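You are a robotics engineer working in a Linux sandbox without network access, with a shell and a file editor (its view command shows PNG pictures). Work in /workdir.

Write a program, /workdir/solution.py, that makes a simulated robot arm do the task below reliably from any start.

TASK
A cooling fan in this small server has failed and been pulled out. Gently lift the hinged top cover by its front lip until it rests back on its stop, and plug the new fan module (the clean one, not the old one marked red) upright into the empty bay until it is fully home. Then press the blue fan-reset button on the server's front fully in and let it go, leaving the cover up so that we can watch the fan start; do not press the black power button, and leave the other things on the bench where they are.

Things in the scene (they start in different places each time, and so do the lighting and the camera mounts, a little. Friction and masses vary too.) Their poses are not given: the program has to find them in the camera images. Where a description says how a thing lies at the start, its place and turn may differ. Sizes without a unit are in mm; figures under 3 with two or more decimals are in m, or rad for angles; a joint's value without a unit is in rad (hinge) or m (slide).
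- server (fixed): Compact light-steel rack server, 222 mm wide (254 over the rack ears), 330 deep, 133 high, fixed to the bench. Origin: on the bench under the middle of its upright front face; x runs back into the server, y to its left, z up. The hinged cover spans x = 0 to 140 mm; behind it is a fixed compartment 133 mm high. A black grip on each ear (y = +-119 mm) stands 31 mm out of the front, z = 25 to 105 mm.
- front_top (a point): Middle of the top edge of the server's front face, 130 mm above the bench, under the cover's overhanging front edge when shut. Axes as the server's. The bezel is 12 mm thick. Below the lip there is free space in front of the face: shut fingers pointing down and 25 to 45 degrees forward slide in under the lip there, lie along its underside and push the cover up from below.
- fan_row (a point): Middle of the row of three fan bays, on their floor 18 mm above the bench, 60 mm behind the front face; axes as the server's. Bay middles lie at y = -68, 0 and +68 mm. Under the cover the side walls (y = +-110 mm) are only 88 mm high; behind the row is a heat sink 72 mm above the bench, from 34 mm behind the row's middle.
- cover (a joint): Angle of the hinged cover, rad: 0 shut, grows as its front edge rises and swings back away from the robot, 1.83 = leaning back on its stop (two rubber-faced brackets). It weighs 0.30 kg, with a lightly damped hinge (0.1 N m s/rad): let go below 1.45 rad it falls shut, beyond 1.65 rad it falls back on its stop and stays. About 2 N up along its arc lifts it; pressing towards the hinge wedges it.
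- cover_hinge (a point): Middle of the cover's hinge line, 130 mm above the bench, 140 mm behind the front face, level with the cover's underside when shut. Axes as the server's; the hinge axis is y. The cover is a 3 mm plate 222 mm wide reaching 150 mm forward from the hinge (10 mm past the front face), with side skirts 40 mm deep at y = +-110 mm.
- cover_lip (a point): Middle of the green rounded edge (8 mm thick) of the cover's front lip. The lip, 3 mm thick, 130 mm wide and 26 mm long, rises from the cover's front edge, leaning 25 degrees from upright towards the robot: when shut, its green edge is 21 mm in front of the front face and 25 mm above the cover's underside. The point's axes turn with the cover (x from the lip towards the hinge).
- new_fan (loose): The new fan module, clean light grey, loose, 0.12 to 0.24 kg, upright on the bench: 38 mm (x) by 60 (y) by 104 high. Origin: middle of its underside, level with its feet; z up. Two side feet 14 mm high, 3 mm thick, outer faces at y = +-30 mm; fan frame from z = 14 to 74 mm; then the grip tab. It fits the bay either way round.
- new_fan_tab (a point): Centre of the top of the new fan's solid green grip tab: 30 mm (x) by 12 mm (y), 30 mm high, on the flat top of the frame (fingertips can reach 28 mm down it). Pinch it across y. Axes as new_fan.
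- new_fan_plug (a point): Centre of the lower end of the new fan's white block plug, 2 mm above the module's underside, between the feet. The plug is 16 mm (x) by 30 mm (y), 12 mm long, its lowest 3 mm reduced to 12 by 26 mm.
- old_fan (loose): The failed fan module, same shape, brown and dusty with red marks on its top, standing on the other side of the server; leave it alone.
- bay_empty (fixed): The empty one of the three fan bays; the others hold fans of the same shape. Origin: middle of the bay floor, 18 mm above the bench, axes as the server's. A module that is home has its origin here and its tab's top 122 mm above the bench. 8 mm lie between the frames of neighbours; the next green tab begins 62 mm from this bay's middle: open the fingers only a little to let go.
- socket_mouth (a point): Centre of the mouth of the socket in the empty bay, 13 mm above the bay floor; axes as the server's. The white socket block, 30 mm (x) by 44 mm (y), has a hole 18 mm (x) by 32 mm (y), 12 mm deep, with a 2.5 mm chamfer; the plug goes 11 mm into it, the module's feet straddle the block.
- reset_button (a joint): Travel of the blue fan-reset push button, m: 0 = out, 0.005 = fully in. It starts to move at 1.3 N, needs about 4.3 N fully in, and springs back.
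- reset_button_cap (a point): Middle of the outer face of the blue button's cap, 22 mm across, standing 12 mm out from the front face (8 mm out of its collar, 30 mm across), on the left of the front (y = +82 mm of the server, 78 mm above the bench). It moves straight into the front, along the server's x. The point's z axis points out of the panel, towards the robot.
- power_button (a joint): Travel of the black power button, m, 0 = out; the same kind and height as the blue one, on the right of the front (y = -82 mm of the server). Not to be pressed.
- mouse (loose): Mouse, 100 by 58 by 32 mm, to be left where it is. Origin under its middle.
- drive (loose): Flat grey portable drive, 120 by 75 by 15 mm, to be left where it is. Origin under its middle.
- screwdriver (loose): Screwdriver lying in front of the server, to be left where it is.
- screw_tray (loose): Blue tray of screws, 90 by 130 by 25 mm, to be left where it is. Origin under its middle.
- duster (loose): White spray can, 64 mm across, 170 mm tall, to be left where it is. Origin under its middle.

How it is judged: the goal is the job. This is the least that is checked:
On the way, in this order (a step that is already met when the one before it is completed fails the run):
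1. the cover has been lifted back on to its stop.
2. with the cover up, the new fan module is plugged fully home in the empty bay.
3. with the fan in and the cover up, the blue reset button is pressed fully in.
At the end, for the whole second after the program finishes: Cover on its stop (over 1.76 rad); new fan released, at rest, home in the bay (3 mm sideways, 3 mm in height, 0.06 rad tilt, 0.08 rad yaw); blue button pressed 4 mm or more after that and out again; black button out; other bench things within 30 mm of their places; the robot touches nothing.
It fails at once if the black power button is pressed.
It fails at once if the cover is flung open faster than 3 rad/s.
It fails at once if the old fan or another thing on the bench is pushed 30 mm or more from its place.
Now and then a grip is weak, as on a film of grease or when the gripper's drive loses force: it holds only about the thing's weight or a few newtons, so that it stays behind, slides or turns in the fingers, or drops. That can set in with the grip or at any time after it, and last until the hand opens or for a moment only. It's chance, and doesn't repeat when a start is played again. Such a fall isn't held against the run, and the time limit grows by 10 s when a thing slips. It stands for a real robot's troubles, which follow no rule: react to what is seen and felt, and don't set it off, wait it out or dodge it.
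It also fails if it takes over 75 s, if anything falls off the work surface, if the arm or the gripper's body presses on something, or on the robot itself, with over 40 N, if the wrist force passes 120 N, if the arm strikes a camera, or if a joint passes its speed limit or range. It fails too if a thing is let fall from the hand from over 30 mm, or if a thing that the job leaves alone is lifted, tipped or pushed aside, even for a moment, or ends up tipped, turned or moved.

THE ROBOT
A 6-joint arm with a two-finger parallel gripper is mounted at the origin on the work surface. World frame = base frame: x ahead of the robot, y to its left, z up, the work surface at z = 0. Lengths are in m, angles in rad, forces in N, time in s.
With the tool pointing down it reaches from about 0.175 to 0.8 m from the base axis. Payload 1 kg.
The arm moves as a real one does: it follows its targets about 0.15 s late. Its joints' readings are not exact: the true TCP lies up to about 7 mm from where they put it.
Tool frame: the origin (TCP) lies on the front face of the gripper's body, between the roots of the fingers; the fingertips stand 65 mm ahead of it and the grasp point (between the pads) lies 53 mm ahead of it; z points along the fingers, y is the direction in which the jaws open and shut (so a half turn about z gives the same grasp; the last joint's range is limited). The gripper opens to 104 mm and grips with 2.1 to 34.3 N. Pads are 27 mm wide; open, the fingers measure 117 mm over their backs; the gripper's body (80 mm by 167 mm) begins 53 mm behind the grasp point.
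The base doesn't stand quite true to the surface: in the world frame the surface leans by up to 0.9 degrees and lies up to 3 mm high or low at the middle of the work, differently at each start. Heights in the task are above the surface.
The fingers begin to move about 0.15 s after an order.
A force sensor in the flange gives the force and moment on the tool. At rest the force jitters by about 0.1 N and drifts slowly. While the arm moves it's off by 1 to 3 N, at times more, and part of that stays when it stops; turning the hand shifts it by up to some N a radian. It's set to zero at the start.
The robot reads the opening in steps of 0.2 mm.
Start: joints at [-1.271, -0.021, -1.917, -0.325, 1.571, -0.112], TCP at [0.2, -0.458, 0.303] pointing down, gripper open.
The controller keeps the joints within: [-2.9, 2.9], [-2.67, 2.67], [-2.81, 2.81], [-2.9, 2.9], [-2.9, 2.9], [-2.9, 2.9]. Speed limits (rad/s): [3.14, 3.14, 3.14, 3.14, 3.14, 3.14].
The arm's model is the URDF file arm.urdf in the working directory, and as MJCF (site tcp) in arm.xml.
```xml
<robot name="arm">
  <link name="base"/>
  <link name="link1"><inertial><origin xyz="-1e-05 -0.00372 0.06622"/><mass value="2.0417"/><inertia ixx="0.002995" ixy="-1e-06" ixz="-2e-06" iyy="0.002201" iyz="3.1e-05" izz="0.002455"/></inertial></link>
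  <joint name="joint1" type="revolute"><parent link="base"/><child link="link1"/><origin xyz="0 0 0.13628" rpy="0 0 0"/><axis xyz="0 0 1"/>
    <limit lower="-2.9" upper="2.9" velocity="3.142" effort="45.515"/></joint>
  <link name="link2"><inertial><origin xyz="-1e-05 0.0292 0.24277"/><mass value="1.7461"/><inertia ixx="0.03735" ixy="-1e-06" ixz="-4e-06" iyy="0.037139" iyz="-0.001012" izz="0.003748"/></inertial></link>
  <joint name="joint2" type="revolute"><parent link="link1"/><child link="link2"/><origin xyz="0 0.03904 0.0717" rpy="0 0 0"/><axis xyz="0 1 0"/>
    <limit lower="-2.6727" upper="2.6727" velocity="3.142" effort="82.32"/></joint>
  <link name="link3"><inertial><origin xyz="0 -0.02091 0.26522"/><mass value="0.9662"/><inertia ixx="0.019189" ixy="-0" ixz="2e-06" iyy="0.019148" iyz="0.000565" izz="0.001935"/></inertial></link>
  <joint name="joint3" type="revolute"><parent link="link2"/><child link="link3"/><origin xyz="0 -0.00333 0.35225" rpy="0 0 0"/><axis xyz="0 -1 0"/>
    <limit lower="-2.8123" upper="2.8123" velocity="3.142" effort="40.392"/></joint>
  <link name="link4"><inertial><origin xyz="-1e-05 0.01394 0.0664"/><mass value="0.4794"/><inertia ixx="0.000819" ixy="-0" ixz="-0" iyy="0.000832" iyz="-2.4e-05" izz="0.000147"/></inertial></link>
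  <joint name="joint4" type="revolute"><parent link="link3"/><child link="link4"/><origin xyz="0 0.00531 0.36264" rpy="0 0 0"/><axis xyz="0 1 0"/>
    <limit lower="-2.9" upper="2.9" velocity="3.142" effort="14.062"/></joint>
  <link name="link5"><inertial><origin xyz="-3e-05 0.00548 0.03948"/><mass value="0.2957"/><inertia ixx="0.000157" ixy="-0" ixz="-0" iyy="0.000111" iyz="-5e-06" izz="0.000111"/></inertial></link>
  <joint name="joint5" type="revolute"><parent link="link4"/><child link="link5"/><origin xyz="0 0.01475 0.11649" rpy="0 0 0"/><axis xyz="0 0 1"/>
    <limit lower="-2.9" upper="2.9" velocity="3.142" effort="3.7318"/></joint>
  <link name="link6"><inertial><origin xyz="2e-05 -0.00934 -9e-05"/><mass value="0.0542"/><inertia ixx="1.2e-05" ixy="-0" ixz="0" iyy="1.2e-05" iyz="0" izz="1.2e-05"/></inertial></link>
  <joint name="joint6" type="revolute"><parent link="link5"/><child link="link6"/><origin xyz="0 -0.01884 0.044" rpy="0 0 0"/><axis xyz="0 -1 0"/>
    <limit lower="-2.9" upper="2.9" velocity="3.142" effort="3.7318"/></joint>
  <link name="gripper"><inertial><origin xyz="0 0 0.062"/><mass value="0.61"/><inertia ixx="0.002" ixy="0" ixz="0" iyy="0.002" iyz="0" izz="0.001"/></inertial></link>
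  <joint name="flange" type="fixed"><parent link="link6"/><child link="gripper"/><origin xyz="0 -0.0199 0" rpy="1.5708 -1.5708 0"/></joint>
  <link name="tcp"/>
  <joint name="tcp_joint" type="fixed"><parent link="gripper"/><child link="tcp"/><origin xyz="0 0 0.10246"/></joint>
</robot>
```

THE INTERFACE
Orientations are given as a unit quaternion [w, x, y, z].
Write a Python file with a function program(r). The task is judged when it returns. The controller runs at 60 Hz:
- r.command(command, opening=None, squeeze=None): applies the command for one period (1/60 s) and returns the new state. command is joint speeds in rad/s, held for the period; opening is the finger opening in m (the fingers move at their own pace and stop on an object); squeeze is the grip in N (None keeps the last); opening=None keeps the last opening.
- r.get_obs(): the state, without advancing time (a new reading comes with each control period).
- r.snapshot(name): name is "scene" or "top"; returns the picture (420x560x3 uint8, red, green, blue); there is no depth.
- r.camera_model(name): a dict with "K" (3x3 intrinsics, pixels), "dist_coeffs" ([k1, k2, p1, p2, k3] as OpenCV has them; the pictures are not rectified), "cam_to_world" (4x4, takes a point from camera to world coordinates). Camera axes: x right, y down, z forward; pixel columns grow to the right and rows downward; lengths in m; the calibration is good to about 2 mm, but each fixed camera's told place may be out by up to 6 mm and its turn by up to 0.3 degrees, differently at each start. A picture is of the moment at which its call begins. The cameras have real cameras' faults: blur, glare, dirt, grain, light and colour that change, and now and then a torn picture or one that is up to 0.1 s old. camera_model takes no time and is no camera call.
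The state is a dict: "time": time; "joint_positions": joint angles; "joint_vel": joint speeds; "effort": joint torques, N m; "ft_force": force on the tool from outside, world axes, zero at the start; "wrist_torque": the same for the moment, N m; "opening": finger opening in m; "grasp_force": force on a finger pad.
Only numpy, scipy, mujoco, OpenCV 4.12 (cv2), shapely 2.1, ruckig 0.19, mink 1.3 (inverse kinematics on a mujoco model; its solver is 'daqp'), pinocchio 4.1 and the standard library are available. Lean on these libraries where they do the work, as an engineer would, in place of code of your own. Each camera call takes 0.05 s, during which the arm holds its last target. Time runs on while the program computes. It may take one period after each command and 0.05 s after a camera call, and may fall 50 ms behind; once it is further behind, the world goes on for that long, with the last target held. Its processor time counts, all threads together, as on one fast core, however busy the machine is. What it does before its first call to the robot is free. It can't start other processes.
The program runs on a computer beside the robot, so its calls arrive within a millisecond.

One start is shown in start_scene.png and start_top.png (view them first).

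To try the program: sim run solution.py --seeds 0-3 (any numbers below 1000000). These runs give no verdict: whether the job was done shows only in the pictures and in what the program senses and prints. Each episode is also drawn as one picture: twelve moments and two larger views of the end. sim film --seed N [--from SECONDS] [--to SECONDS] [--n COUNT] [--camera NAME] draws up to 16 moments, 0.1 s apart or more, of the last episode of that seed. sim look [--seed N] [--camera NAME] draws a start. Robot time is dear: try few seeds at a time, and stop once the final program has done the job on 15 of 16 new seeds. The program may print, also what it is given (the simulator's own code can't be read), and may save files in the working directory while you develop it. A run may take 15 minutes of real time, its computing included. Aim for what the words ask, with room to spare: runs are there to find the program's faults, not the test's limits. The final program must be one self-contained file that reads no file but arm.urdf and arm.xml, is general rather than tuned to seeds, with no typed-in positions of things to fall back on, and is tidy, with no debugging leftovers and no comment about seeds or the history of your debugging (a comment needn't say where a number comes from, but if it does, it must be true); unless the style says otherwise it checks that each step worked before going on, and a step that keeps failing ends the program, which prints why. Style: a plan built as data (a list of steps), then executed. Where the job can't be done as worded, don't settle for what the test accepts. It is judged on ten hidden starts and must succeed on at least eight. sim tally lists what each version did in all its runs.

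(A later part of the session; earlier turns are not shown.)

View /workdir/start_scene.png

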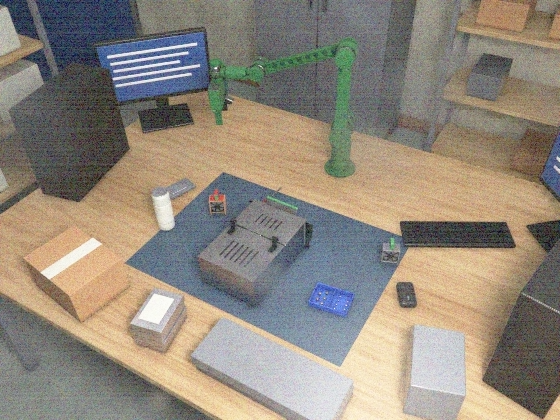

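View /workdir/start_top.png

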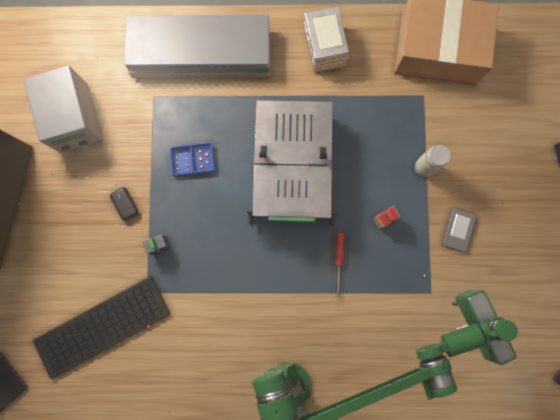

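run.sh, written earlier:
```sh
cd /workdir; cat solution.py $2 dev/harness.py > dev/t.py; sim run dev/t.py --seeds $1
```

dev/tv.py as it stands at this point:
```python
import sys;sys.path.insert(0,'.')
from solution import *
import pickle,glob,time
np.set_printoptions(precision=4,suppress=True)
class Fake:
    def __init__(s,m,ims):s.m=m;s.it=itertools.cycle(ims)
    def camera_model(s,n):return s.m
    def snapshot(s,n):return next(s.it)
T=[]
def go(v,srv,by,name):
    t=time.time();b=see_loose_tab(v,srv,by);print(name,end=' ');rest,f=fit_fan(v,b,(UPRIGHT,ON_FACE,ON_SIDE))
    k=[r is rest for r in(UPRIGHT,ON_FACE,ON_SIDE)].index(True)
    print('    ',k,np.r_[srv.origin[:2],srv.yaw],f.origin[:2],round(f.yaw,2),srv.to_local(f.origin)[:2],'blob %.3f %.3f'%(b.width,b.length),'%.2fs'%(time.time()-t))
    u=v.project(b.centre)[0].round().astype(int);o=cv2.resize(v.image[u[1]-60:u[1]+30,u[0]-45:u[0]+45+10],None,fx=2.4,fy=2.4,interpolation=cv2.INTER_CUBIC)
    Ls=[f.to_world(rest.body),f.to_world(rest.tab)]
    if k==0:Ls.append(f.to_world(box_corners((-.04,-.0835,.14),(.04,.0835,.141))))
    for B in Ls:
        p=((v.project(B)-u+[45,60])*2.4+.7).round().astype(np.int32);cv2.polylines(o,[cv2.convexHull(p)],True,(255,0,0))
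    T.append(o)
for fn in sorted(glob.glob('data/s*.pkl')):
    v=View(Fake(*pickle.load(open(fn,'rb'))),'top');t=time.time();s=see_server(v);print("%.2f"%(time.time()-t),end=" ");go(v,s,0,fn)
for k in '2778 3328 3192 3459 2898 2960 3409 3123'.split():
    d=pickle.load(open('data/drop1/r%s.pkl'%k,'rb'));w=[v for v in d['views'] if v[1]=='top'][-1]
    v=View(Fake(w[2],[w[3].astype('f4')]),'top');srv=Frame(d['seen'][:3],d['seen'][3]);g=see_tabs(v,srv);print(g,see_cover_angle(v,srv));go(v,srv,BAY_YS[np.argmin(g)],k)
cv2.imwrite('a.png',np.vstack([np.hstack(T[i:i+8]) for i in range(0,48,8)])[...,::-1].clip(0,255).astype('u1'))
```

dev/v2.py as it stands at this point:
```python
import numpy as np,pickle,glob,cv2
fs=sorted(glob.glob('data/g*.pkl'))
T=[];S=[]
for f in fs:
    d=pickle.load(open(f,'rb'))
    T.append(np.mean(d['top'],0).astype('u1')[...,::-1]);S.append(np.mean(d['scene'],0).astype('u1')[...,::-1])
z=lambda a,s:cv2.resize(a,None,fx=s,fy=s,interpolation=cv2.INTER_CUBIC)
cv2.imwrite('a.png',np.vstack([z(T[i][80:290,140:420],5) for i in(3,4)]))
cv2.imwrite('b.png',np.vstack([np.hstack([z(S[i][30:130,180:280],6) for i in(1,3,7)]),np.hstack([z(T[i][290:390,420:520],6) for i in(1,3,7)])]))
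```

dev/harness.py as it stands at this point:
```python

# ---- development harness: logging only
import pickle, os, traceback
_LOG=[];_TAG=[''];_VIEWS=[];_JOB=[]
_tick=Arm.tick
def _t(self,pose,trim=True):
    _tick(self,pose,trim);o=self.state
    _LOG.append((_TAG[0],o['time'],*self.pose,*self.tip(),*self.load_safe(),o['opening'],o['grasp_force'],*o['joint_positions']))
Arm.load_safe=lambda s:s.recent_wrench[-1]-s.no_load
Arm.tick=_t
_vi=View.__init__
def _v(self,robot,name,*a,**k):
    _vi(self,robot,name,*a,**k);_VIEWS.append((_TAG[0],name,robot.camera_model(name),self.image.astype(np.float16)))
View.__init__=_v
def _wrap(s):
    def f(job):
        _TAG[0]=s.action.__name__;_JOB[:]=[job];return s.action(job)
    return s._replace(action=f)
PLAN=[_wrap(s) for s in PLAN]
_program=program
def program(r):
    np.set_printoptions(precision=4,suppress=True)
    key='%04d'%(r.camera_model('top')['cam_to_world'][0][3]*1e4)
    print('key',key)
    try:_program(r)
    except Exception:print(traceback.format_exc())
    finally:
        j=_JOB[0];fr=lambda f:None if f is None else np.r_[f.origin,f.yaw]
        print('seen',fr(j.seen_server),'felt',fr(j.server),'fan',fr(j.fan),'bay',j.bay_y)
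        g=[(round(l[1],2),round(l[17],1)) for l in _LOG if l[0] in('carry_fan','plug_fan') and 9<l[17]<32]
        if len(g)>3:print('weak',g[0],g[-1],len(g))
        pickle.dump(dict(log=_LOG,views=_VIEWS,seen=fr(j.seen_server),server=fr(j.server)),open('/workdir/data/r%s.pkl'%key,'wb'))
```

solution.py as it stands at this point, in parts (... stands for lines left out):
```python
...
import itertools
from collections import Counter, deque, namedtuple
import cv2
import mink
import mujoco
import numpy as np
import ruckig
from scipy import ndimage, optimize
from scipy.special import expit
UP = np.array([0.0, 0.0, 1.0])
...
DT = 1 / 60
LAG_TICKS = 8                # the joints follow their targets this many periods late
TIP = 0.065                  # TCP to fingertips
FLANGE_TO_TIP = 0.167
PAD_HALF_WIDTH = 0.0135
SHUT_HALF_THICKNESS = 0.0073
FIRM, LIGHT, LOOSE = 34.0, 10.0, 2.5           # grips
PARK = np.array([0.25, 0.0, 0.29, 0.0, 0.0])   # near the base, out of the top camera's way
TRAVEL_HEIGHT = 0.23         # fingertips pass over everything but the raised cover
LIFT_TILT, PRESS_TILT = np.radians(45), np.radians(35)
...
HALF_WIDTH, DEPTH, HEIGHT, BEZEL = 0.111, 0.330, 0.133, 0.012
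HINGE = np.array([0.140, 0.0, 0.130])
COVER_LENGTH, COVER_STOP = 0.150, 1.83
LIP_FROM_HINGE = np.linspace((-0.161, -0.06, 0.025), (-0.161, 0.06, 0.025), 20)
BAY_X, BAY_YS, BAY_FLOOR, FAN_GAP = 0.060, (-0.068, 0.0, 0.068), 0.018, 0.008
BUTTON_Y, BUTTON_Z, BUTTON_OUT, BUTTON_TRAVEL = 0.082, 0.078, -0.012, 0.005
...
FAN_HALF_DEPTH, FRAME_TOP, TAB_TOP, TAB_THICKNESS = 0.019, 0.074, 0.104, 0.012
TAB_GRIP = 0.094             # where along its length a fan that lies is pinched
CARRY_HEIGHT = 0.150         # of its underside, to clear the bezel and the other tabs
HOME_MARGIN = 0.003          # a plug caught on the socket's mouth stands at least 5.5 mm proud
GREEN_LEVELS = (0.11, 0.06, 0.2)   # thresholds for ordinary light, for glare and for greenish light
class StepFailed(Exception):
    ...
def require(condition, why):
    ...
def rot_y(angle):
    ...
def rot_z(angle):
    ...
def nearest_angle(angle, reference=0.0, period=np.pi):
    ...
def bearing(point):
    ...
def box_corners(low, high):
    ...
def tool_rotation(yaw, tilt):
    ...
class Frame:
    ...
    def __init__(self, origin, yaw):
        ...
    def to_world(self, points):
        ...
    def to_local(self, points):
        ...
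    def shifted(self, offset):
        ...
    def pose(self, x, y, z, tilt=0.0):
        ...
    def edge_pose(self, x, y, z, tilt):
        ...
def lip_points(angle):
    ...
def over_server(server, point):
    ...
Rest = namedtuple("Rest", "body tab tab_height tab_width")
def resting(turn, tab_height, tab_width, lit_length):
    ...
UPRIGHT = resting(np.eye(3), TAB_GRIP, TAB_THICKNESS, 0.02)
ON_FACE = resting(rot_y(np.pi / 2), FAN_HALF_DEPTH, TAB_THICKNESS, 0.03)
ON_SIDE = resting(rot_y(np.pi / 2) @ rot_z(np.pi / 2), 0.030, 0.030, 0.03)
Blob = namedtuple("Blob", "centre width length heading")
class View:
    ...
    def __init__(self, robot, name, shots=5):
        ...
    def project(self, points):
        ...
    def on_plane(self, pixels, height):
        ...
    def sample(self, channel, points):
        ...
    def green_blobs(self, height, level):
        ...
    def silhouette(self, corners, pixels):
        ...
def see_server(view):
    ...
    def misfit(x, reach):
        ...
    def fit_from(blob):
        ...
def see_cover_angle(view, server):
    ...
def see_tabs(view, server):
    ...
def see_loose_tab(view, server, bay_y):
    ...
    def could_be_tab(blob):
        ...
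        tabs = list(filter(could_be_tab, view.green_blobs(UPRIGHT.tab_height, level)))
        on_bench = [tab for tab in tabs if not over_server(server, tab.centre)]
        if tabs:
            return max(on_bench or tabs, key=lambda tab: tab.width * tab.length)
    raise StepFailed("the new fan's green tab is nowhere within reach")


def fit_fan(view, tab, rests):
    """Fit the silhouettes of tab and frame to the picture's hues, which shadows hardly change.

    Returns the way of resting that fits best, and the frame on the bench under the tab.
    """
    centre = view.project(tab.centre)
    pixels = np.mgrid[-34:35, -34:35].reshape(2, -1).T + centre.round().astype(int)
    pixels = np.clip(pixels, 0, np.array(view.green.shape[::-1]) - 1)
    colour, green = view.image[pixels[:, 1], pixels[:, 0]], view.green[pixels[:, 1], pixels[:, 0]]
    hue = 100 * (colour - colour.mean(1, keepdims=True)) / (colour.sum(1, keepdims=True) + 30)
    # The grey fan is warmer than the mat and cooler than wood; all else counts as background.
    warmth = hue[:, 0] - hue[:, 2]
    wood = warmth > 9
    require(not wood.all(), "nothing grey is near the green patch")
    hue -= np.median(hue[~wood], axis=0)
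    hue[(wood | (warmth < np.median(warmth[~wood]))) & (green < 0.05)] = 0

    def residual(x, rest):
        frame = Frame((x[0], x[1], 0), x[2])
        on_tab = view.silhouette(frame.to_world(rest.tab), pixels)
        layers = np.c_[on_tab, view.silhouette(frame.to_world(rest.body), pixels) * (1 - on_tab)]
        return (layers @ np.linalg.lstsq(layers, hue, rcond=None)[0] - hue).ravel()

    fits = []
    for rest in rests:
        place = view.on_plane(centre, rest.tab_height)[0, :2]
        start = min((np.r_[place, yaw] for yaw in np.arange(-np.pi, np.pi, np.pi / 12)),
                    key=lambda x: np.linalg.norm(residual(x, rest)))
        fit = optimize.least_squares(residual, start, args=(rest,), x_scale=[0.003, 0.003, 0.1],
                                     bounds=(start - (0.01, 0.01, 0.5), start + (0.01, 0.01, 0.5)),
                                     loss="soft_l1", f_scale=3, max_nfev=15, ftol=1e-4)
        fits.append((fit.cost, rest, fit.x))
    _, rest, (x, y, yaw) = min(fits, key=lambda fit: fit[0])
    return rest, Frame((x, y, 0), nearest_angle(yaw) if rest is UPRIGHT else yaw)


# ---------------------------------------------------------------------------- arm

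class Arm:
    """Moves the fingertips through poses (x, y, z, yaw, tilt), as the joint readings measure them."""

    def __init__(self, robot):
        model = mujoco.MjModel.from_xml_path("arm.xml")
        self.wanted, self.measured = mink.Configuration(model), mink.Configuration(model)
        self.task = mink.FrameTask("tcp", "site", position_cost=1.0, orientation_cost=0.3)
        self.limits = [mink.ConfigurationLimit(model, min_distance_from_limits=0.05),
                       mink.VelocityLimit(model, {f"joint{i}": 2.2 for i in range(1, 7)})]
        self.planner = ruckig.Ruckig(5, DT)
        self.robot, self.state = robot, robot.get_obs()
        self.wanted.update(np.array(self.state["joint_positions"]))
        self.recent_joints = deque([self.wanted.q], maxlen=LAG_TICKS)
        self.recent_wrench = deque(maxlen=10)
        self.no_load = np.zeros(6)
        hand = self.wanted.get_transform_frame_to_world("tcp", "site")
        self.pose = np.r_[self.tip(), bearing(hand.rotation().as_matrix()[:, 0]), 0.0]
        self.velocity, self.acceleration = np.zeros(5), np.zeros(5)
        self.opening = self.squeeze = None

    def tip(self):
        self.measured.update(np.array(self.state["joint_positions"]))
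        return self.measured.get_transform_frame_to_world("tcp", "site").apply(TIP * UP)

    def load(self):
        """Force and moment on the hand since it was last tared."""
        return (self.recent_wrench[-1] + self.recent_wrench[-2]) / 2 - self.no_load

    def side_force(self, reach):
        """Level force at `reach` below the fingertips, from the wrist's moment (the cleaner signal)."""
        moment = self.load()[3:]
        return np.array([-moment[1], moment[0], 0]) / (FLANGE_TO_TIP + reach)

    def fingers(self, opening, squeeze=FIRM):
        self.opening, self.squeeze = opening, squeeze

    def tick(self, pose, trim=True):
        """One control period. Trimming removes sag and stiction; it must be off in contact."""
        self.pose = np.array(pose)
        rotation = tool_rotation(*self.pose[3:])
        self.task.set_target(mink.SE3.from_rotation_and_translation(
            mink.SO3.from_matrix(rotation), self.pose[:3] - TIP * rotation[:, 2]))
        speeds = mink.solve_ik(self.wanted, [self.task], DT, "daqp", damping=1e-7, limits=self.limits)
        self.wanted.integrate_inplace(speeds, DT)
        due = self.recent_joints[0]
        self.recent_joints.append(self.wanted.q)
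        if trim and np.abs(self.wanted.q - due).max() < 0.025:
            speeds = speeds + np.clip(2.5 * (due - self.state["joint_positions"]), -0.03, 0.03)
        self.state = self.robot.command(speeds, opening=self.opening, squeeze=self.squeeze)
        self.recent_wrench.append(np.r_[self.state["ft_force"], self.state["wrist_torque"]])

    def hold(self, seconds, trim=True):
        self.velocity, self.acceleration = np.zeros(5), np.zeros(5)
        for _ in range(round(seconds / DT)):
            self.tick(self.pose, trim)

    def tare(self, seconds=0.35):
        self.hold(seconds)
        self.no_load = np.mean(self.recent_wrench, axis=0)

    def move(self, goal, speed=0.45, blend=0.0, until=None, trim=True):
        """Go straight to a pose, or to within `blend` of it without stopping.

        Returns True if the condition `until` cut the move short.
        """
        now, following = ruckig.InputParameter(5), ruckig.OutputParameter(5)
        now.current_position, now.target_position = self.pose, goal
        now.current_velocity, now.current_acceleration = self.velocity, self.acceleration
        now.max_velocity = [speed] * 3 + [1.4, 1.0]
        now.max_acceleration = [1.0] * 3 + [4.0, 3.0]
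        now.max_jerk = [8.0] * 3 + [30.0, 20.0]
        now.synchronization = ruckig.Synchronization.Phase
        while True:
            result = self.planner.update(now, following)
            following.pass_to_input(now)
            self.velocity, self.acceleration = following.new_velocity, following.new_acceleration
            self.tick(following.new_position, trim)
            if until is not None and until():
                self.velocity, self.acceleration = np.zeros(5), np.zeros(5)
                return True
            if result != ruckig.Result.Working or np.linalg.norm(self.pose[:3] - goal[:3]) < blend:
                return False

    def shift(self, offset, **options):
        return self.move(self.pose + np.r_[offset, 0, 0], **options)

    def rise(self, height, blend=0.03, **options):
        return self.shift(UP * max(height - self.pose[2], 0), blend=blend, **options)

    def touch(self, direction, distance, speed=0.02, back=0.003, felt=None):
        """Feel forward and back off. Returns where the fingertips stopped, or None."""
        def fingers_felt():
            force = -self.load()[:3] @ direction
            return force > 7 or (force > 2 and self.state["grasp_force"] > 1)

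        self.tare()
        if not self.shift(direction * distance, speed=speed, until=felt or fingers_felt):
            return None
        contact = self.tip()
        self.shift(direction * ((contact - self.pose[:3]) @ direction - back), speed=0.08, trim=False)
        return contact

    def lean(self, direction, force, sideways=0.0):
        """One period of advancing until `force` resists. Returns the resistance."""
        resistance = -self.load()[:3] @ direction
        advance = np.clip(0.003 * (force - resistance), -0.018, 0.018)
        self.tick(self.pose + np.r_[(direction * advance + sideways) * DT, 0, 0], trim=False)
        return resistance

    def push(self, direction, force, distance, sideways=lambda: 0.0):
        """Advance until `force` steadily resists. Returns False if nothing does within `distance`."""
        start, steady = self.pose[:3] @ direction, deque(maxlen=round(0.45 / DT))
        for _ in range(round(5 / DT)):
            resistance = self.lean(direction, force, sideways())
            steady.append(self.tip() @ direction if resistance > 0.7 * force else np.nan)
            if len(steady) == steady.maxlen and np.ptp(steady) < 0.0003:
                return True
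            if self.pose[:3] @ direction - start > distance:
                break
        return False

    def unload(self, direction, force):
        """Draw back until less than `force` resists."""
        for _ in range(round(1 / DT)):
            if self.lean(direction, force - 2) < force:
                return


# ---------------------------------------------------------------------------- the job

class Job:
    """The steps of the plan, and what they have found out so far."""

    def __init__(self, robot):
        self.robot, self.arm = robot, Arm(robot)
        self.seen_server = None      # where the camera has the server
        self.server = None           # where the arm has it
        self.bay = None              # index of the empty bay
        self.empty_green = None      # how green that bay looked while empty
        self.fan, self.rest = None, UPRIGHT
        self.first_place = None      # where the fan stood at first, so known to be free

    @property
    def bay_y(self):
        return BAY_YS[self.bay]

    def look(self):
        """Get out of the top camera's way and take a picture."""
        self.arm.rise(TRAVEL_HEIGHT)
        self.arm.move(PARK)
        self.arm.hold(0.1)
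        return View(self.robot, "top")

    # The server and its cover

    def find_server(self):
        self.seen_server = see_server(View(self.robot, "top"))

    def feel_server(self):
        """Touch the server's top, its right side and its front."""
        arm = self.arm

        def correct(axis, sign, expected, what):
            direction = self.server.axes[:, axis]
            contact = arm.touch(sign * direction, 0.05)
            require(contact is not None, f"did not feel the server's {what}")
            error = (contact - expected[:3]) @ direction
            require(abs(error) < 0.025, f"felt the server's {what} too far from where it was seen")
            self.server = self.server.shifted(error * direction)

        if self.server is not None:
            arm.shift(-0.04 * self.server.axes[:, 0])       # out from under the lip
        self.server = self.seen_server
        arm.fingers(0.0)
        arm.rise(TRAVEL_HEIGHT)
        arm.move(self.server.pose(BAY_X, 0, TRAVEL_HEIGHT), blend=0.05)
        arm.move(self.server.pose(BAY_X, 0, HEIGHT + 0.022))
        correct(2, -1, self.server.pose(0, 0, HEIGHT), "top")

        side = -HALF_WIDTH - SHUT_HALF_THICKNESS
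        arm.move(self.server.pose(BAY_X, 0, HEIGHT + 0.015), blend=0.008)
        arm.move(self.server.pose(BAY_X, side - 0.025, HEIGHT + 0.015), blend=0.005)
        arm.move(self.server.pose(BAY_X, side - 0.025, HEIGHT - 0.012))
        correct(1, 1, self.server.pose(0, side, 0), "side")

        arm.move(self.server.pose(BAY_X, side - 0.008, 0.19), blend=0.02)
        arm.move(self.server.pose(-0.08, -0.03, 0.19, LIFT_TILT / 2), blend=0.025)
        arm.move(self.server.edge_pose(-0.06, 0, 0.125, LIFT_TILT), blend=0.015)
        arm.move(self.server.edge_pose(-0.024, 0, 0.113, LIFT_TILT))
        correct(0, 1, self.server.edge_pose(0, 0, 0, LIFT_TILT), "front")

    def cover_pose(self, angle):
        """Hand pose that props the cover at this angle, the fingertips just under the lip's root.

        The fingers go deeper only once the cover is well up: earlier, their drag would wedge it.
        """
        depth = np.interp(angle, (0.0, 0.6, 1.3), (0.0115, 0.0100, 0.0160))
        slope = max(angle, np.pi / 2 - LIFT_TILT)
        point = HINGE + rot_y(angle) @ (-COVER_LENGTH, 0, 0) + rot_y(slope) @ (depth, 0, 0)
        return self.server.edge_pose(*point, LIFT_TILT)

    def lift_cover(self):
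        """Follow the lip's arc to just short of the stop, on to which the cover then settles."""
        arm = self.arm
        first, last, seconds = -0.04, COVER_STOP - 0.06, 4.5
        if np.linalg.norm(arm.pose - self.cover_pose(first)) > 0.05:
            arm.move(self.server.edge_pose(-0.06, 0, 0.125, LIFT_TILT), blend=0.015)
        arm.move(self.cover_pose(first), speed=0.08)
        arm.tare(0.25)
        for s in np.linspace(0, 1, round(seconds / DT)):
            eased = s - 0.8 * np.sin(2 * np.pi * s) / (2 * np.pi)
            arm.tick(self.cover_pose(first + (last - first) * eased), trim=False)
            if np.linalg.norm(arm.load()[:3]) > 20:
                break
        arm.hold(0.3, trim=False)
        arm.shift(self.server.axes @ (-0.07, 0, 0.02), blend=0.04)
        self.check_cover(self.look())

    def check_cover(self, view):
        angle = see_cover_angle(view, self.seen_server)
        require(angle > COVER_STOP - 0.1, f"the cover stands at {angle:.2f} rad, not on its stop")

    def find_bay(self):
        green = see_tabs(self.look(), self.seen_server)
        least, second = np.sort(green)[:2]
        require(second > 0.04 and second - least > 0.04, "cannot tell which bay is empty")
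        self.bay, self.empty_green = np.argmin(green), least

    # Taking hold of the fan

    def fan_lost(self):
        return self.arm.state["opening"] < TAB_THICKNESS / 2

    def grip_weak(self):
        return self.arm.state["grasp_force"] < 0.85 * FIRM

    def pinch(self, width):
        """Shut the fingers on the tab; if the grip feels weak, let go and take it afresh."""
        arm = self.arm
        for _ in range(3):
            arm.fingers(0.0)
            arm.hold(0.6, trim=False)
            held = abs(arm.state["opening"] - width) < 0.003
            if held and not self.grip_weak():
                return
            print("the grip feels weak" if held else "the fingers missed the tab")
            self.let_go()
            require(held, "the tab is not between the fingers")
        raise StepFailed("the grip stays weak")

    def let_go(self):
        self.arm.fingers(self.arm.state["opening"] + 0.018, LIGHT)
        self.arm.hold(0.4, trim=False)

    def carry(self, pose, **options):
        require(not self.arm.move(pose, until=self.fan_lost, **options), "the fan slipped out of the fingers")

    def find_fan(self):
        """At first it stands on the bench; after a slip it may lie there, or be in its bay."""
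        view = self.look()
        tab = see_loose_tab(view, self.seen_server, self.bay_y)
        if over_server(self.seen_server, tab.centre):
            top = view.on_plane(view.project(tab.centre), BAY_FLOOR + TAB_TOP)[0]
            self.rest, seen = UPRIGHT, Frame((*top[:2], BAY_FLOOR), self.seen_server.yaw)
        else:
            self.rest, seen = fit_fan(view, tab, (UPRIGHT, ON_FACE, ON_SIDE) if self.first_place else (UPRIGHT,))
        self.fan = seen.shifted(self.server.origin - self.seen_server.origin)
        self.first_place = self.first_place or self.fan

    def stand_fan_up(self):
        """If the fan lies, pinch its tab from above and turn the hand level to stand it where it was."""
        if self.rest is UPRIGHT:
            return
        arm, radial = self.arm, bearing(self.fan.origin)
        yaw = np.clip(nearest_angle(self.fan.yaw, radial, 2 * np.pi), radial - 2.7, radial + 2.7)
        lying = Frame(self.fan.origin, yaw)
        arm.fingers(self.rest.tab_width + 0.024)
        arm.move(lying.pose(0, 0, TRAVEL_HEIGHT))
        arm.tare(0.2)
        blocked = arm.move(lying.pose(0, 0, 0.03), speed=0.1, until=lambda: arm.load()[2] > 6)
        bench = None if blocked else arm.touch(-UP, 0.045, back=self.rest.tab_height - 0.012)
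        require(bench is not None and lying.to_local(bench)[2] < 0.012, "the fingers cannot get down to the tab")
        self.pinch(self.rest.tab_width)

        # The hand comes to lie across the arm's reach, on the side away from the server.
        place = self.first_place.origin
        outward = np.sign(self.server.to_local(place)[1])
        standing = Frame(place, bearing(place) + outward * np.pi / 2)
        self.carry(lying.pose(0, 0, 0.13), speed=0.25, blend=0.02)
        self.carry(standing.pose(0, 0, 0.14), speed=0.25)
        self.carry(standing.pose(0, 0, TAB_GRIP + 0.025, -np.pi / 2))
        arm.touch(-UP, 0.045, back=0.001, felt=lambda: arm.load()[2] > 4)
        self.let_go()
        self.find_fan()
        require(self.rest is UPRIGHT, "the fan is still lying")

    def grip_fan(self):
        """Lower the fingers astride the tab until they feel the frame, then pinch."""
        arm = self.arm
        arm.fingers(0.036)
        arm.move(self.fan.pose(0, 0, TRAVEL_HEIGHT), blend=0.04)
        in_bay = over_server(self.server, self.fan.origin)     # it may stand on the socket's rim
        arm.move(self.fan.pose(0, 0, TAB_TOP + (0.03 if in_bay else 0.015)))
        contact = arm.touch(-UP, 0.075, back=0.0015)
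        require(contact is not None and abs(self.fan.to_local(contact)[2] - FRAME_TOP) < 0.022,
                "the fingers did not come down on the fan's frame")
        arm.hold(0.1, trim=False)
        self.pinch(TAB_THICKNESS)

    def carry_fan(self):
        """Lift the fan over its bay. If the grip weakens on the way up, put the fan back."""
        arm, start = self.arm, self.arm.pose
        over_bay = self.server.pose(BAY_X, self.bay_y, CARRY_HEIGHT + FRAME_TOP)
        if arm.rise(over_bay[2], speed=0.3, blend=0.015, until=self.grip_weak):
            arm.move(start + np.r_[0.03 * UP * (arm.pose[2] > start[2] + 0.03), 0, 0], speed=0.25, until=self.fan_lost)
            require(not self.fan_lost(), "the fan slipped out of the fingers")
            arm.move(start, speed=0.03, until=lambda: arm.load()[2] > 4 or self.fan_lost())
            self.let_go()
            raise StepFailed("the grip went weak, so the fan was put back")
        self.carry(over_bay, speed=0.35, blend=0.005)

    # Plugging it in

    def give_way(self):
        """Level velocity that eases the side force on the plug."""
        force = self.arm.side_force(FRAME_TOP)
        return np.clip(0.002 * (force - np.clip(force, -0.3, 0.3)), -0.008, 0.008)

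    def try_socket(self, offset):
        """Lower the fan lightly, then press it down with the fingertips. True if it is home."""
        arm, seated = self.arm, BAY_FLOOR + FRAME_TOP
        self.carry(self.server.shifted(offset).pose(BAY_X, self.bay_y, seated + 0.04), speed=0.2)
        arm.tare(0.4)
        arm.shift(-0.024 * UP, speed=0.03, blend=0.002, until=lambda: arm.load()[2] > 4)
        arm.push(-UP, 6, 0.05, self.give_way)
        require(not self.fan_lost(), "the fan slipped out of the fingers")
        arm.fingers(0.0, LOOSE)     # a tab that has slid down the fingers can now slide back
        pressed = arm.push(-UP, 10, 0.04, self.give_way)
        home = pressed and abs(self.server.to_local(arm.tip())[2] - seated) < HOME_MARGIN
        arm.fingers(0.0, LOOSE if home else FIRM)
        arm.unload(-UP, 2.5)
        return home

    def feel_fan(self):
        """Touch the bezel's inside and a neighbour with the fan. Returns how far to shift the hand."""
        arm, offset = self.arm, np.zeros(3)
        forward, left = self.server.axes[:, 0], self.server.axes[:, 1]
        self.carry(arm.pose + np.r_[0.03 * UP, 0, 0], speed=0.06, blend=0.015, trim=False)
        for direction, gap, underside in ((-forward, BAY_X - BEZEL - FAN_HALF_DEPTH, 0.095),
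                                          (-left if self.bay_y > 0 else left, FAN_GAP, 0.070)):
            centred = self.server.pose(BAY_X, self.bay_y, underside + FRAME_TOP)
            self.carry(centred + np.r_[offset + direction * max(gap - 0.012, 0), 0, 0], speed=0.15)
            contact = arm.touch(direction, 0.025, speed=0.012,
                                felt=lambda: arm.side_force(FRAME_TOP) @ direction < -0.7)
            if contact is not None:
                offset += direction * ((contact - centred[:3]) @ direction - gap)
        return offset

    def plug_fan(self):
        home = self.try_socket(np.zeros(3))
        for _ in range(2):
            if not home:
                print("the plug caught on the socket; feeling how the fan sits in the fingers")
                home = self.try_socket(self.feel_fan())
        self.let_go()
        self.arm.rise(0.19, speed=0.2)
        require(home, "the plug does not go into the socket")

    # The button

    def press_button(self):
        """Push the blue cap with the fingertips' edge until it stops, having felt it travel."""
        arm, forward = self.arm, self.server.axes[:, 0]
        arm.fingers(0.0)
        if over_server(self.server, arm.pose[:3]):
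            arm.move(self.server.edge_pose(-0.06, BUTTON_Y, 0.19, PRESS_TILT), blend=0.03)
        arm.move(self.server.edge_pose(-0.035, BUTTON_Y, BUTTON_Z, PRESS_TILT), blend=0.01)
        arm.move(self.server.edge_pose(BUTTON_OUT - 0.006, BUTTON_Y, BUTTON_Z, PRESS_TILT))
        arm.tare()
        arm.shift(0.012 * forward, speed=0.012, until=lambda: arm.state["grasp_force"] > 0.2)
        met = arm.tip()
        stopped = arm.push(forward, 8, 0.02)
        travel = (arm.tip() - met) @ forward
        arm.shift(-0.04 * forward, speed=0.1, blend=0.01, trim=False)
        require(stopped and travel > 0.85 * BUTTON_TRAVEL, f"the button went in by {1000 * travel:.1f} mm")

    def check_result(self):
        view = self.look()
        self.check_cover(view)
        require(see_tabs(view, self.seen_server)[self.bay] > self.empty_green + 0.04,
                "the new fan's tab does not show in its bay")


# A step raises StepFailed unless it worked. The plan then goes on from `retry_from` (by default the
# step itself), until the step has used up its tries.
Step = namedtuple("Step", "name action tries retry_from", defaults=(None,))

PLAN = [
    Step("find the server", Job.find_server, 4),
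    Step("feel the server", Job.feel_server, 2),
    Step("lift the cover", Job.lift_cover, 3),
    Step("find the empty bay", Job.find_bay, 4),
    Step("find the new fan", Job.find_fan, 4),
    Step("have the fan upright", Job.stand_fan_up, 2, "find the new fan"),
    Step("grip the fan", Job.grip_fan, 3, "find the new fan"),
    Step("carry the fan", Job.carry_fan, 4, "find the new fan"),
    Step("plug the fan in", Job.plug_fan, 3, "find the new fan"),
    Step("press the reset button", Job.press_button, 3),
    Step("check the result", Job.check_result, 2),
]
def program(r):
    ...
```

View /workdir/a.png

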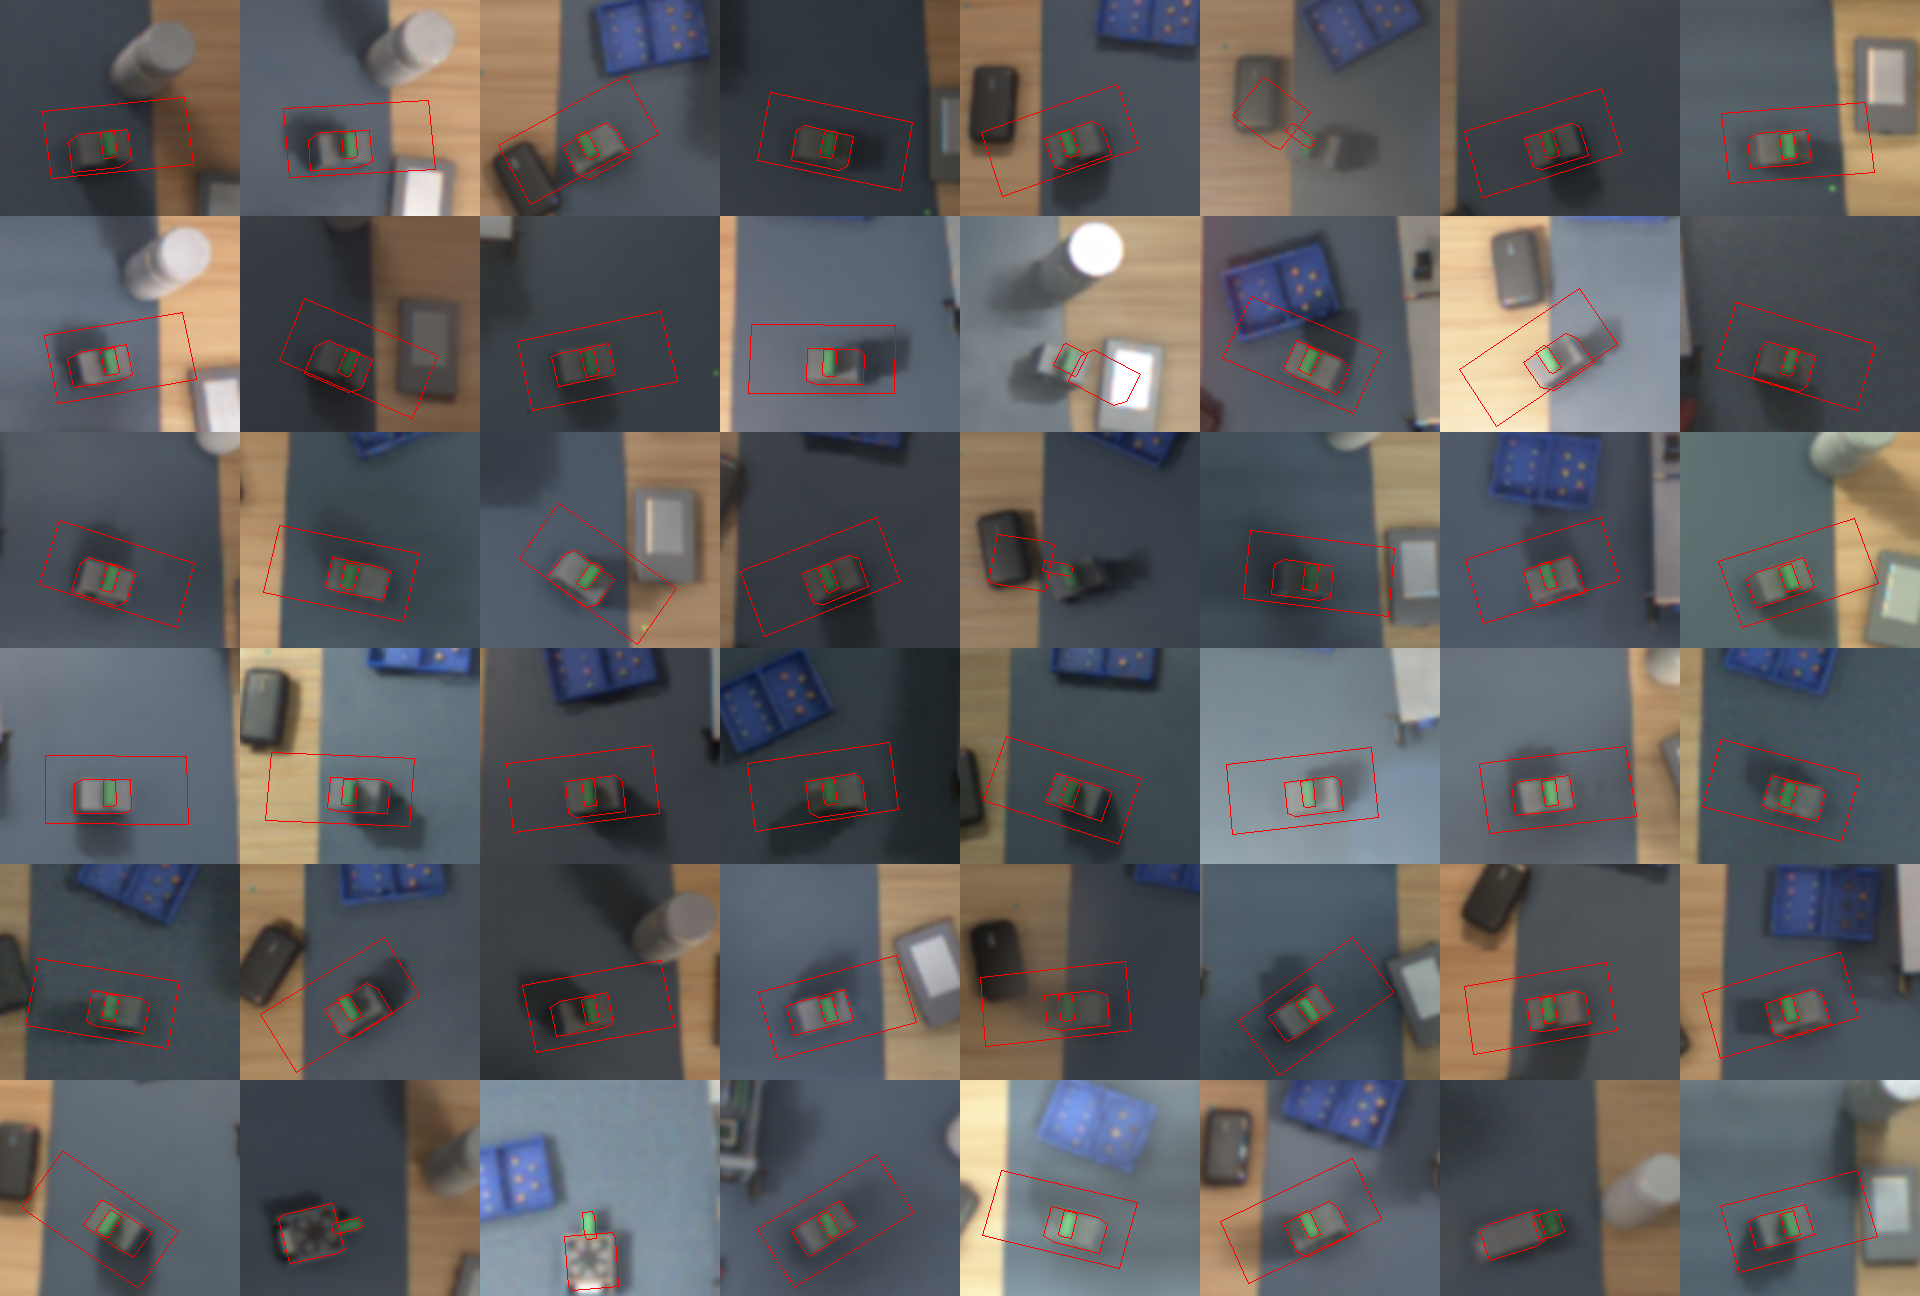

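```bash
cd /workdir; python - <<'E'
s=open('solution.py').read()
s=s.replace('''def fit_fan(view''','''def see_standing(side_view, tab):
    """Whether a second camera confirms that the tab is as high as that of a standing fan."""
    around = tab.centre + 0.004 * (np.indices((7, 7, 3)).reshape(3, -1).T - (3, 3, 1))
    return side_view.sample(side_view.green, around).max() > GREEN_LEVELS[0]


def fit_fan(view''')
s=s.replace('''            self.rest, seen = fit_fan(view, tab, (UPRIGHT, ON_FACE, ON_SIDE) if self.first_place else (UPRIGHT,))
''','''            standing = self.first_place is None or see_standing(View(self.robot, "scene"), tab)
            self.rest, seen = fit_fan(view, tab, [UPRIGHT] if standing else [UPRIGHT, ON_FACE, ON_SIDE])
''')
s=s.replace("lying.pose(0, 0, 0.13), speed=0.25, blend=0.02","lying.pose(0, 0, TRAVEL_HEIGHT), speed=0.3, blend=0.03").replace("standing.pose(0, 0, 0.14), speed=0.25","standing.pose(0, 0, TRAVEL_HEIGHT), speed=0.3")
open('solution.py','w').write(s)
E
cat > dev/tv2.py <<'E'
exec(open('dev/tv.py').read().split('for fn in')[0].replace('(UPRIGHT,ON_FACE,ON_SIDE))\n','(UPRIGHT,))\n'))
for k in('291874','301390','308581','337253'):
    v=View(Fake(*pickle.load(open('data/s%s.pkl'%k,'rb'))),'top');go(v,see_server(v),0,k)
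cv2.imwrite('a.png',cv2.resize(np.hstack(T)[...,::-1].clip(0,255).astype('u1'),None,fx=2,fy=2,interpolation=cv2.INTER_CUBIC))
for k in '2778 3328 3192 3459 2898 2960 3409 3123'.split():
    d=pickle.load(open('data/drop1/r%s.pkl'%k,'rb'));V={n:[View(Fake(w[2],[w[3].astype('f4')]),n) for w in d['views'] if w[1]==n][-1] for n in('top','scene')}
    srv=Frame(d['seen'][:3],d['seen'][3]);print(k,see_standing(V['scene'],see_loose_tab(V['top'],srv,0)))
for f in sorted(glob.glob('data/g*.pkl')):
    d=pickle.load(open(f,'rb'));V={n:View(Fake(d['cam'][n],d[n]),n) for n in('top','scene')};print(see_standing(V['scene'],see_loose_tab(V['top'],see_server(V['top']),0)),end=' ')
class Ideal:
    def __init__(s):s.q=np.array([-1.271,-.021,-1.917,-.325,1.571,-.112]);s.t=0;s.Q=[];s.V=[]
    def get_obs(s):return dict(time=s.t,joint_positions=s.q.copy(),ft_force=np.zeros(3),wrist_torque=np.zeros(3))
    def command(s,v,**k):s.q=s.q+v*DT;s.t+=DT;s.Q.append(s.q);s.V.append(v);return s.get_obs()
print()
for p in[(.38,.29),(.55,.33),(.38,-.25),(.54,-.345),(.5,-.22),(.51,.41)]:
  for dy in(-2.7,2.7):
    r=Ideal();a=Arm(r);E=[];u=lambda:E.append(np.linalg.norm(a.tip()-a.pose[:3]));m=lambda g:a.move(g,trim=False,until=u)
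    m(PARK);r.Q=[];r.V=[];t=r.t;b=bearing(p);L=Frame((*p,0),b+dy);S=Frame((*p,0),b+np.sign(p[1])*np.pi/2)
    for g in[L.pose(0,0,.23),L.pose(0,0,.01),L.pose(0,0,.23),S.pose(0,0,.23),S.pose(0,0,.119,-np.pi/2),S.pose(0,0,.09,-np.pi/2)]:m(g)
    q=r.q;m(S.pose(0,0,.23,-np.pi/2));m(PARK)
    print(p,dy,'err %.4f t %.1f'%(max(E),r.t-t),np.abs(r.Q).max(0).round(2),np.abs(r.V).max().round(2),q.round(2),r.q.round(2))
E
OMP_NUM_THREADS=1 python dev/tv2.py
```

View /workdir/a.png

```text
291874      0 [ 0.4921 -0.0435 -0.0759] [0.4712 0.3886] -0.16 [-0.0535  0.4293] blob 0.009 0.027 0.05s
301390      0 [ 0.5695 -0.0367 -0.0502] [ 0.4905 -0.4049] -0.44 [-0.0604 -0.3716] blob 0.012 0.026 0.05s
308581      0 [ 0.5433 -0.0194  0.0129] [0.4863 0.3717] 0.42 [-0.052   0.3918] blob 0.014 0.030 0.06s
337253      0 [ 0.5385 -0.004  -0.0867] [0.4679 0.4048] 0.12 [-0.1058  0.4011] blob 0.014 0.028 0.07s
2778 True
3328 False
3192 False
3459 True
2898 True
2960 True
3409 False
3123 True
True True True True True True True True True True 
(0.38, 0.29) -2.7 err 0.0032 t 13.2 [0.95 0.89 2.28 1.23 1.57 2.58] 2.2 [ 0.95  0.72 -1.52  0.91  0.3  -0.  ] [-0.22 -0.89 -2.28  0.18  1.57 -0.22]
(0.38, 0.29) 2.7 err 0.0032 t 11.9 [0.95 0.89 2.28 1.23 1.57 2.82] 2.2 [ 0.95  0.72 -1.52  0.91  0.3  -0.  ] [-0.22 -0.89 -2.28  0.18  1.57 -0.22]
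(0.55, 0.33) -2.7 err 0.0053 t 13.3 [0.77 1.16 2.28 1.61 1.57 2.61] 2.2 [ 0.77  1.16 -0.69  1.29  0.23 -0.  ] [-0.22 -0.89 -2.28  0.18  1.57 -0.22]
(0.55, 0.33) 2.7 err 0.0053 t 11.8 [0.77 1.16 2.28 1.61 1.57 2.79] 2.2 [ 0.77  1.16 -0.69  1.29  0.23 -0.  ] [-0.22 -0.89 -2.28  0.18  1.57 -0.22]
(0.38, -0.25) -2.7 err 0.0001 t 11.8 [1.12 0.89 2.3  1.2  2.6  2.58] 1.68 [-1.12  0.67 -1.6   0.87  2.6  -0.  ] [-0.22 -0.89 -2.28  0.18  1.57 -0.22]
(0.38, -0.25) 2.7 err 0.0001 t 13.3 [1.12 0.89 2.3  1.2  2.6  2.82] 1.87 [-1.12  0.67 -1.6   0.87  2.6  -0.  ] [-0.22 -0.89 -2.28  0.18  1.57 -0.22]
(0.54, -0.345) -2.7 err 0.0023 t 11.8 [0.96 1.15 2.28 1.6  2.75 2.61] 2.2 [-0.96  1.15 -0.69  1.29  2.75 -0.  ] [-0.22 -0.89 -2.28  0.18  1.57 -0.22]
(0.54, -0.345) 2.7 err 0.0023 t 13.3 [0.96 1.15 2.28 1.6  2.75 2.79] 2.2 [-0.96  1.15 -0.69  1.29  2.75 -0.  ] [-0.22 -0.89 -2.28  0.18  1.57 -0.22]
(0.5, -0.22) -2.7 err 0.0001 t 11.7 [0.87 0.89 2.28 1.33 2.68 2.6 ] 2.15 [-0.87  0.87 -1.24  1.04  2.68 -0.  ] [-0.22 -0.89 -2.28  0.18  1.57 -0.22]
(0.5, -0.22) 2.7 err 0.0001 t 13.4 [0.87 0.89 2.28 1.33 2.68 2.8 ] 2.15 [-0.87  0.87 -1.24  1.04  2.68 -0.  ] [-0.22 -0.89 -2.28  0.18  1.57 -0.22]
(0.51, 0.41) -2.7 err 0.0054 t 13.2 [0.9  1.21 2.28 1.69 1.57 2.61] 2.2 [ 0.9   1.21 -0.58  1.35  0.22 -0.  ] [-0.22 -0.89 -2.28  0.18  1.57 -0.22]
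(0.51, 0.41) 2.7 err 0.0054 t 11.9 [0.9  1.21 2.28 1.69 1.57 2.79] 2.2 [ 0.9   1.21 -0.58  1.35  0.22 -0.  ] [-0.22 -0.89 -2.28  0.18  1.57 -0.22]
```

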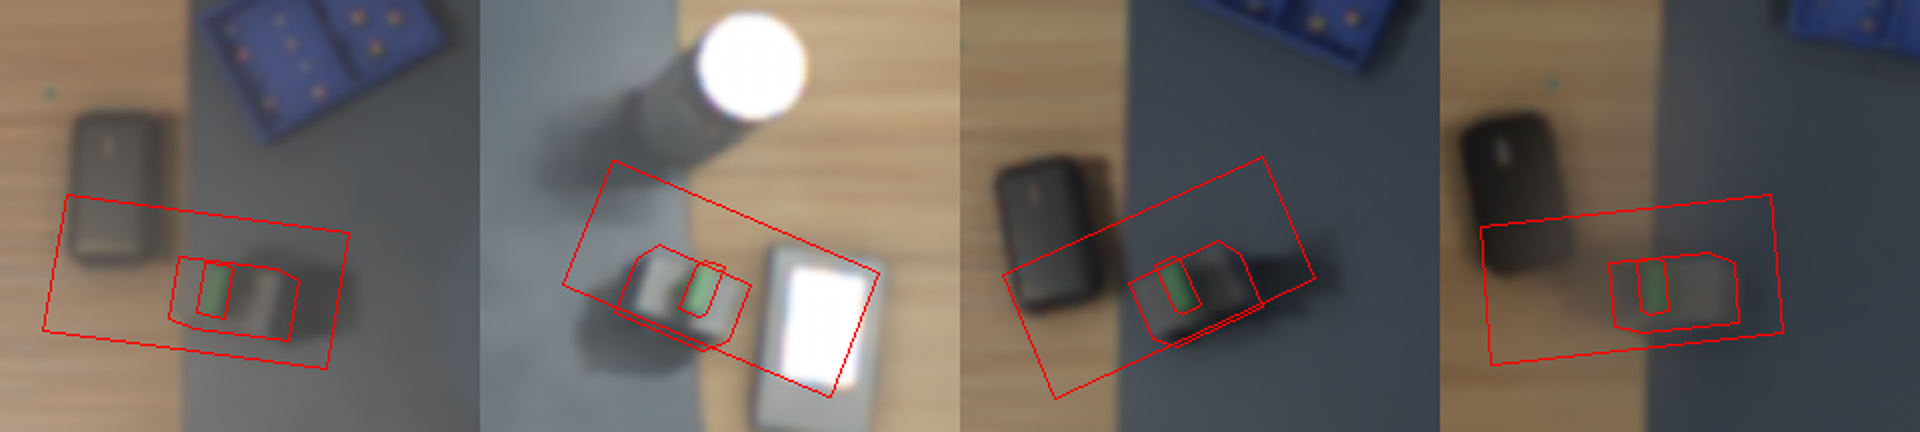

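```bash
cd /workdir; sed -i "s/'bay',j.bay_y/'bay',j.bay/; s/9<l\[17\]<32/14<l[17]<29/" dev/harness.py; cat >> dev/harness.py <<'E'
_req=require
def require(c,why):
    if 'button went' in why:print('   ',why)
    _req(c,why)
_ts=Job.try_socket
def _ts2(s,o):
    h=_ts(s,o);print('    socket',h,o@s.server.axes,s.server.to_local(s.arm.tip()));return h
Job.try_socket=_ts2
_ff2=Job.find_fan
def _ff3(s):
    _ff2(s);print('    fan',[s.rest is r for r in(UPRIGHT,ON_FACE,ON_SIDE)].index(True),s.server.to_local(s.fan.origin),round(s.fan.yaw,2))
Job.find_fan=_ff3
PLAN=[s._replace(action=_wrap(s._replace(action=_ff3)).action) if s.name=='find the new fan' else s for s in PLAN]
E
bash dev/run.sh 8-11 dev/inj_drop.py | grep -v 'done: f[ie][ne][dl] the [se]\|seen'
```

```text
seed 8: ran (57.23 s, 0.47 s of it while the program computed)
  peaks (forces smoothed over 0.04 s; joint_speed as a share of its limit): {'wrist_N': 34.68, 'joint_speed': 0.7}
  printed:
    key 3328
     19.4 s  done: lift the cover
        fan 0 [-0.1279 -0.2969  0.    ] 0.31
     20.2 s  done: find the new fan
     20.2 s  done: have the fan upright
     25.6 s  done: grip the fan
     27.0 s  could not carry the fan: the fan slipped out of the fingers
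        fan 2 [-0.0807 -0.4354  0.    ] -1.72
     29.0 s  done: find the new fan
     46.1 s  could not have the fan upright: the new fan's green tab is nowhere within reach
     46.5 s  could not find the new fan: the new fan's green tab is nowhere within reach
     46.8 s  could not find the new fan: the new fan's green tab is nowhere within reach
        fan 0 [ 0.0249 -0.0288  0.018 ] 0.07
     47.2 s  done: find the new fan
     47.2 s  done: have the fan upright
     53.1 s  could not grip the fan: the fingers did not come down on the fan's frame
     55.4 s  could not find the new fan: the new fan's green tab is nowhere within reach
     55.8 s  could not find the new fan: the new fan's green tab is nowhere within reach
    Giving up: could not find the new fan in 4 tries.
seed 9: ran (72.44 s, 0.39 s of it while the program computed)
  peaks (forces smoothed over 0.04 s; joint_speed as a share of its limit): {'wrist_N': 18.75, 'joint_speed': 0.71}
  printed:
    key 3192
     18.6 s  done: lift the cover
        fan 0 [-0.0431  0.4164  0.    ] -0.01
     19.3 s  done: find the new fan
     19.3 s  done: have the fan upright
     24.9 s  done: grip the fan
     26.5 s  could not carry the fan: the fan slipped out of the fingers
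        fan 1 [0.1084 0.247  0.    ] -0.25
     28.5 s  done: find the new fan
        fan 0 [ 0.0281 -0.0269  0.018 ] 0.06
     46.7 s  done: have the fan upright
    the fingers missed the tab
     53.2 s  could not grip the fan: the tab is not between the fingers
        fan 0 [0.0332 0.0311 0.018 ] 0.06
     55.4 s  done: find the new fan
     55.4 s  done: have the fan upright
    the fingers missed the tab
     61.9 s  could not grip the fan: the tab is not between the fingers
     64.1 s  could not find the new fan: the new fan's green tab is nowhere within reach
        fan 0 [ 0.0288 -0.0245  0.018 ] 0.06
     64.5 s  done: find the new fan
     64.5 s  done: have the fan upright
    the fingers missed the tab
     71.0 s  could not grip the fan: the tab is not between the fingers
    Giving up: could not grip the fan in 3 tries.
seed 10: ran (46.98 s, 0.31 s of it while the program computed)
  peaks (forces smoothed over 0.04 s; joint_speed as a share of its limit): {'wrist_N': 15.9, 'joint_speed': 0.67}
  printed:
    key 3459
     19.5 s  done: lift the cover
        fan 0 [-0.052  -0.2097  0.    ] 0.58
     20.3 s  done: find the new fan
     20.3 s  done: have the fan upright
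     25.7 s  done: grip the fan
     27.2 s  done: carry the fan
     27.4 s  could not plug the fan in: the fan slipped out of the fingers
        fan 0 [ 0.0575 -0.0384  0.018 ] -0.09
     29.2 s  done: find the new fan
     29.2 s  done: have the fan upright
     33.2 s  could not grip the fan: the fingers did not come down on the fan's frame
        fan 0 [ 0.0578 -0.0386  0.018 ] -0.09
     35.4 s  done: find the new fan
     35.4 s  done: have the fan upright
     39.4 s  could not grip the fan: the fingers did not come down on the fan's frame
        fan 0 [ 0.0579 -0.0387  0.018 ] -0.09
     41.6 s  done: find the new fan
     41.6 s  done: have the fan upright
     45.6 s  could not grip the fan: the fingers did not come down on the fan's frame
    Giving up: could not grip the fan in 3 tries.
seed 11: ran (61.14 s, 0.31 s of it while the program computed)
  peaks (forces smoothed over 0.04 s; joint_speed as a share of its limit): {'wrist_N': 14.03, 'joint_speed': 0.71}
  printed:
    key 2898
     19.9 s  done: lift the cover
        fan 0 [-0.0616  0.2878  0.    ] -0.25
     20.6 s  done: find the new fan
     20.6 s  done: have the fan upright
     26.3 s  done: grip the fan
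     28.0 s  done: carry the fan
     28.2 s  could not plug the fan in: the fan slipped out of the fingers
        fan 0 [0.0587 0.056  0.018 ] -0.11
     30.0 s  done: find the new fan
     30.0 s  done: have the fan upright
    the grip feels weak
     36.9 s  done: grip the fan
     37.7 s  done: carry the fan
        socket False [0. 0. 0.] [0.0576 0.0669 0.0974]
    the plug caught on the socket; feeling how the fan sits in the fingers
        socket True [-0.0017  0.0001  0.    ] [0.0552 0.0681 0.0929]
     52.7 s  done: plug the fan in
        the button went in by 5.6 mm
     57.5 s  done: press the reset button
     59.7 s  done: check the result
seed 8 drawn, picture: /workdir/pics/film_82_8.png
seed 9 drawn, picture: /workdir/pics/film_82_9.png
seed 10 drawn, picture: /workdir/pics/film_82_10.png
seed 11 drawn, picture: /workdir/pics/film_82_11.png
4 run
```

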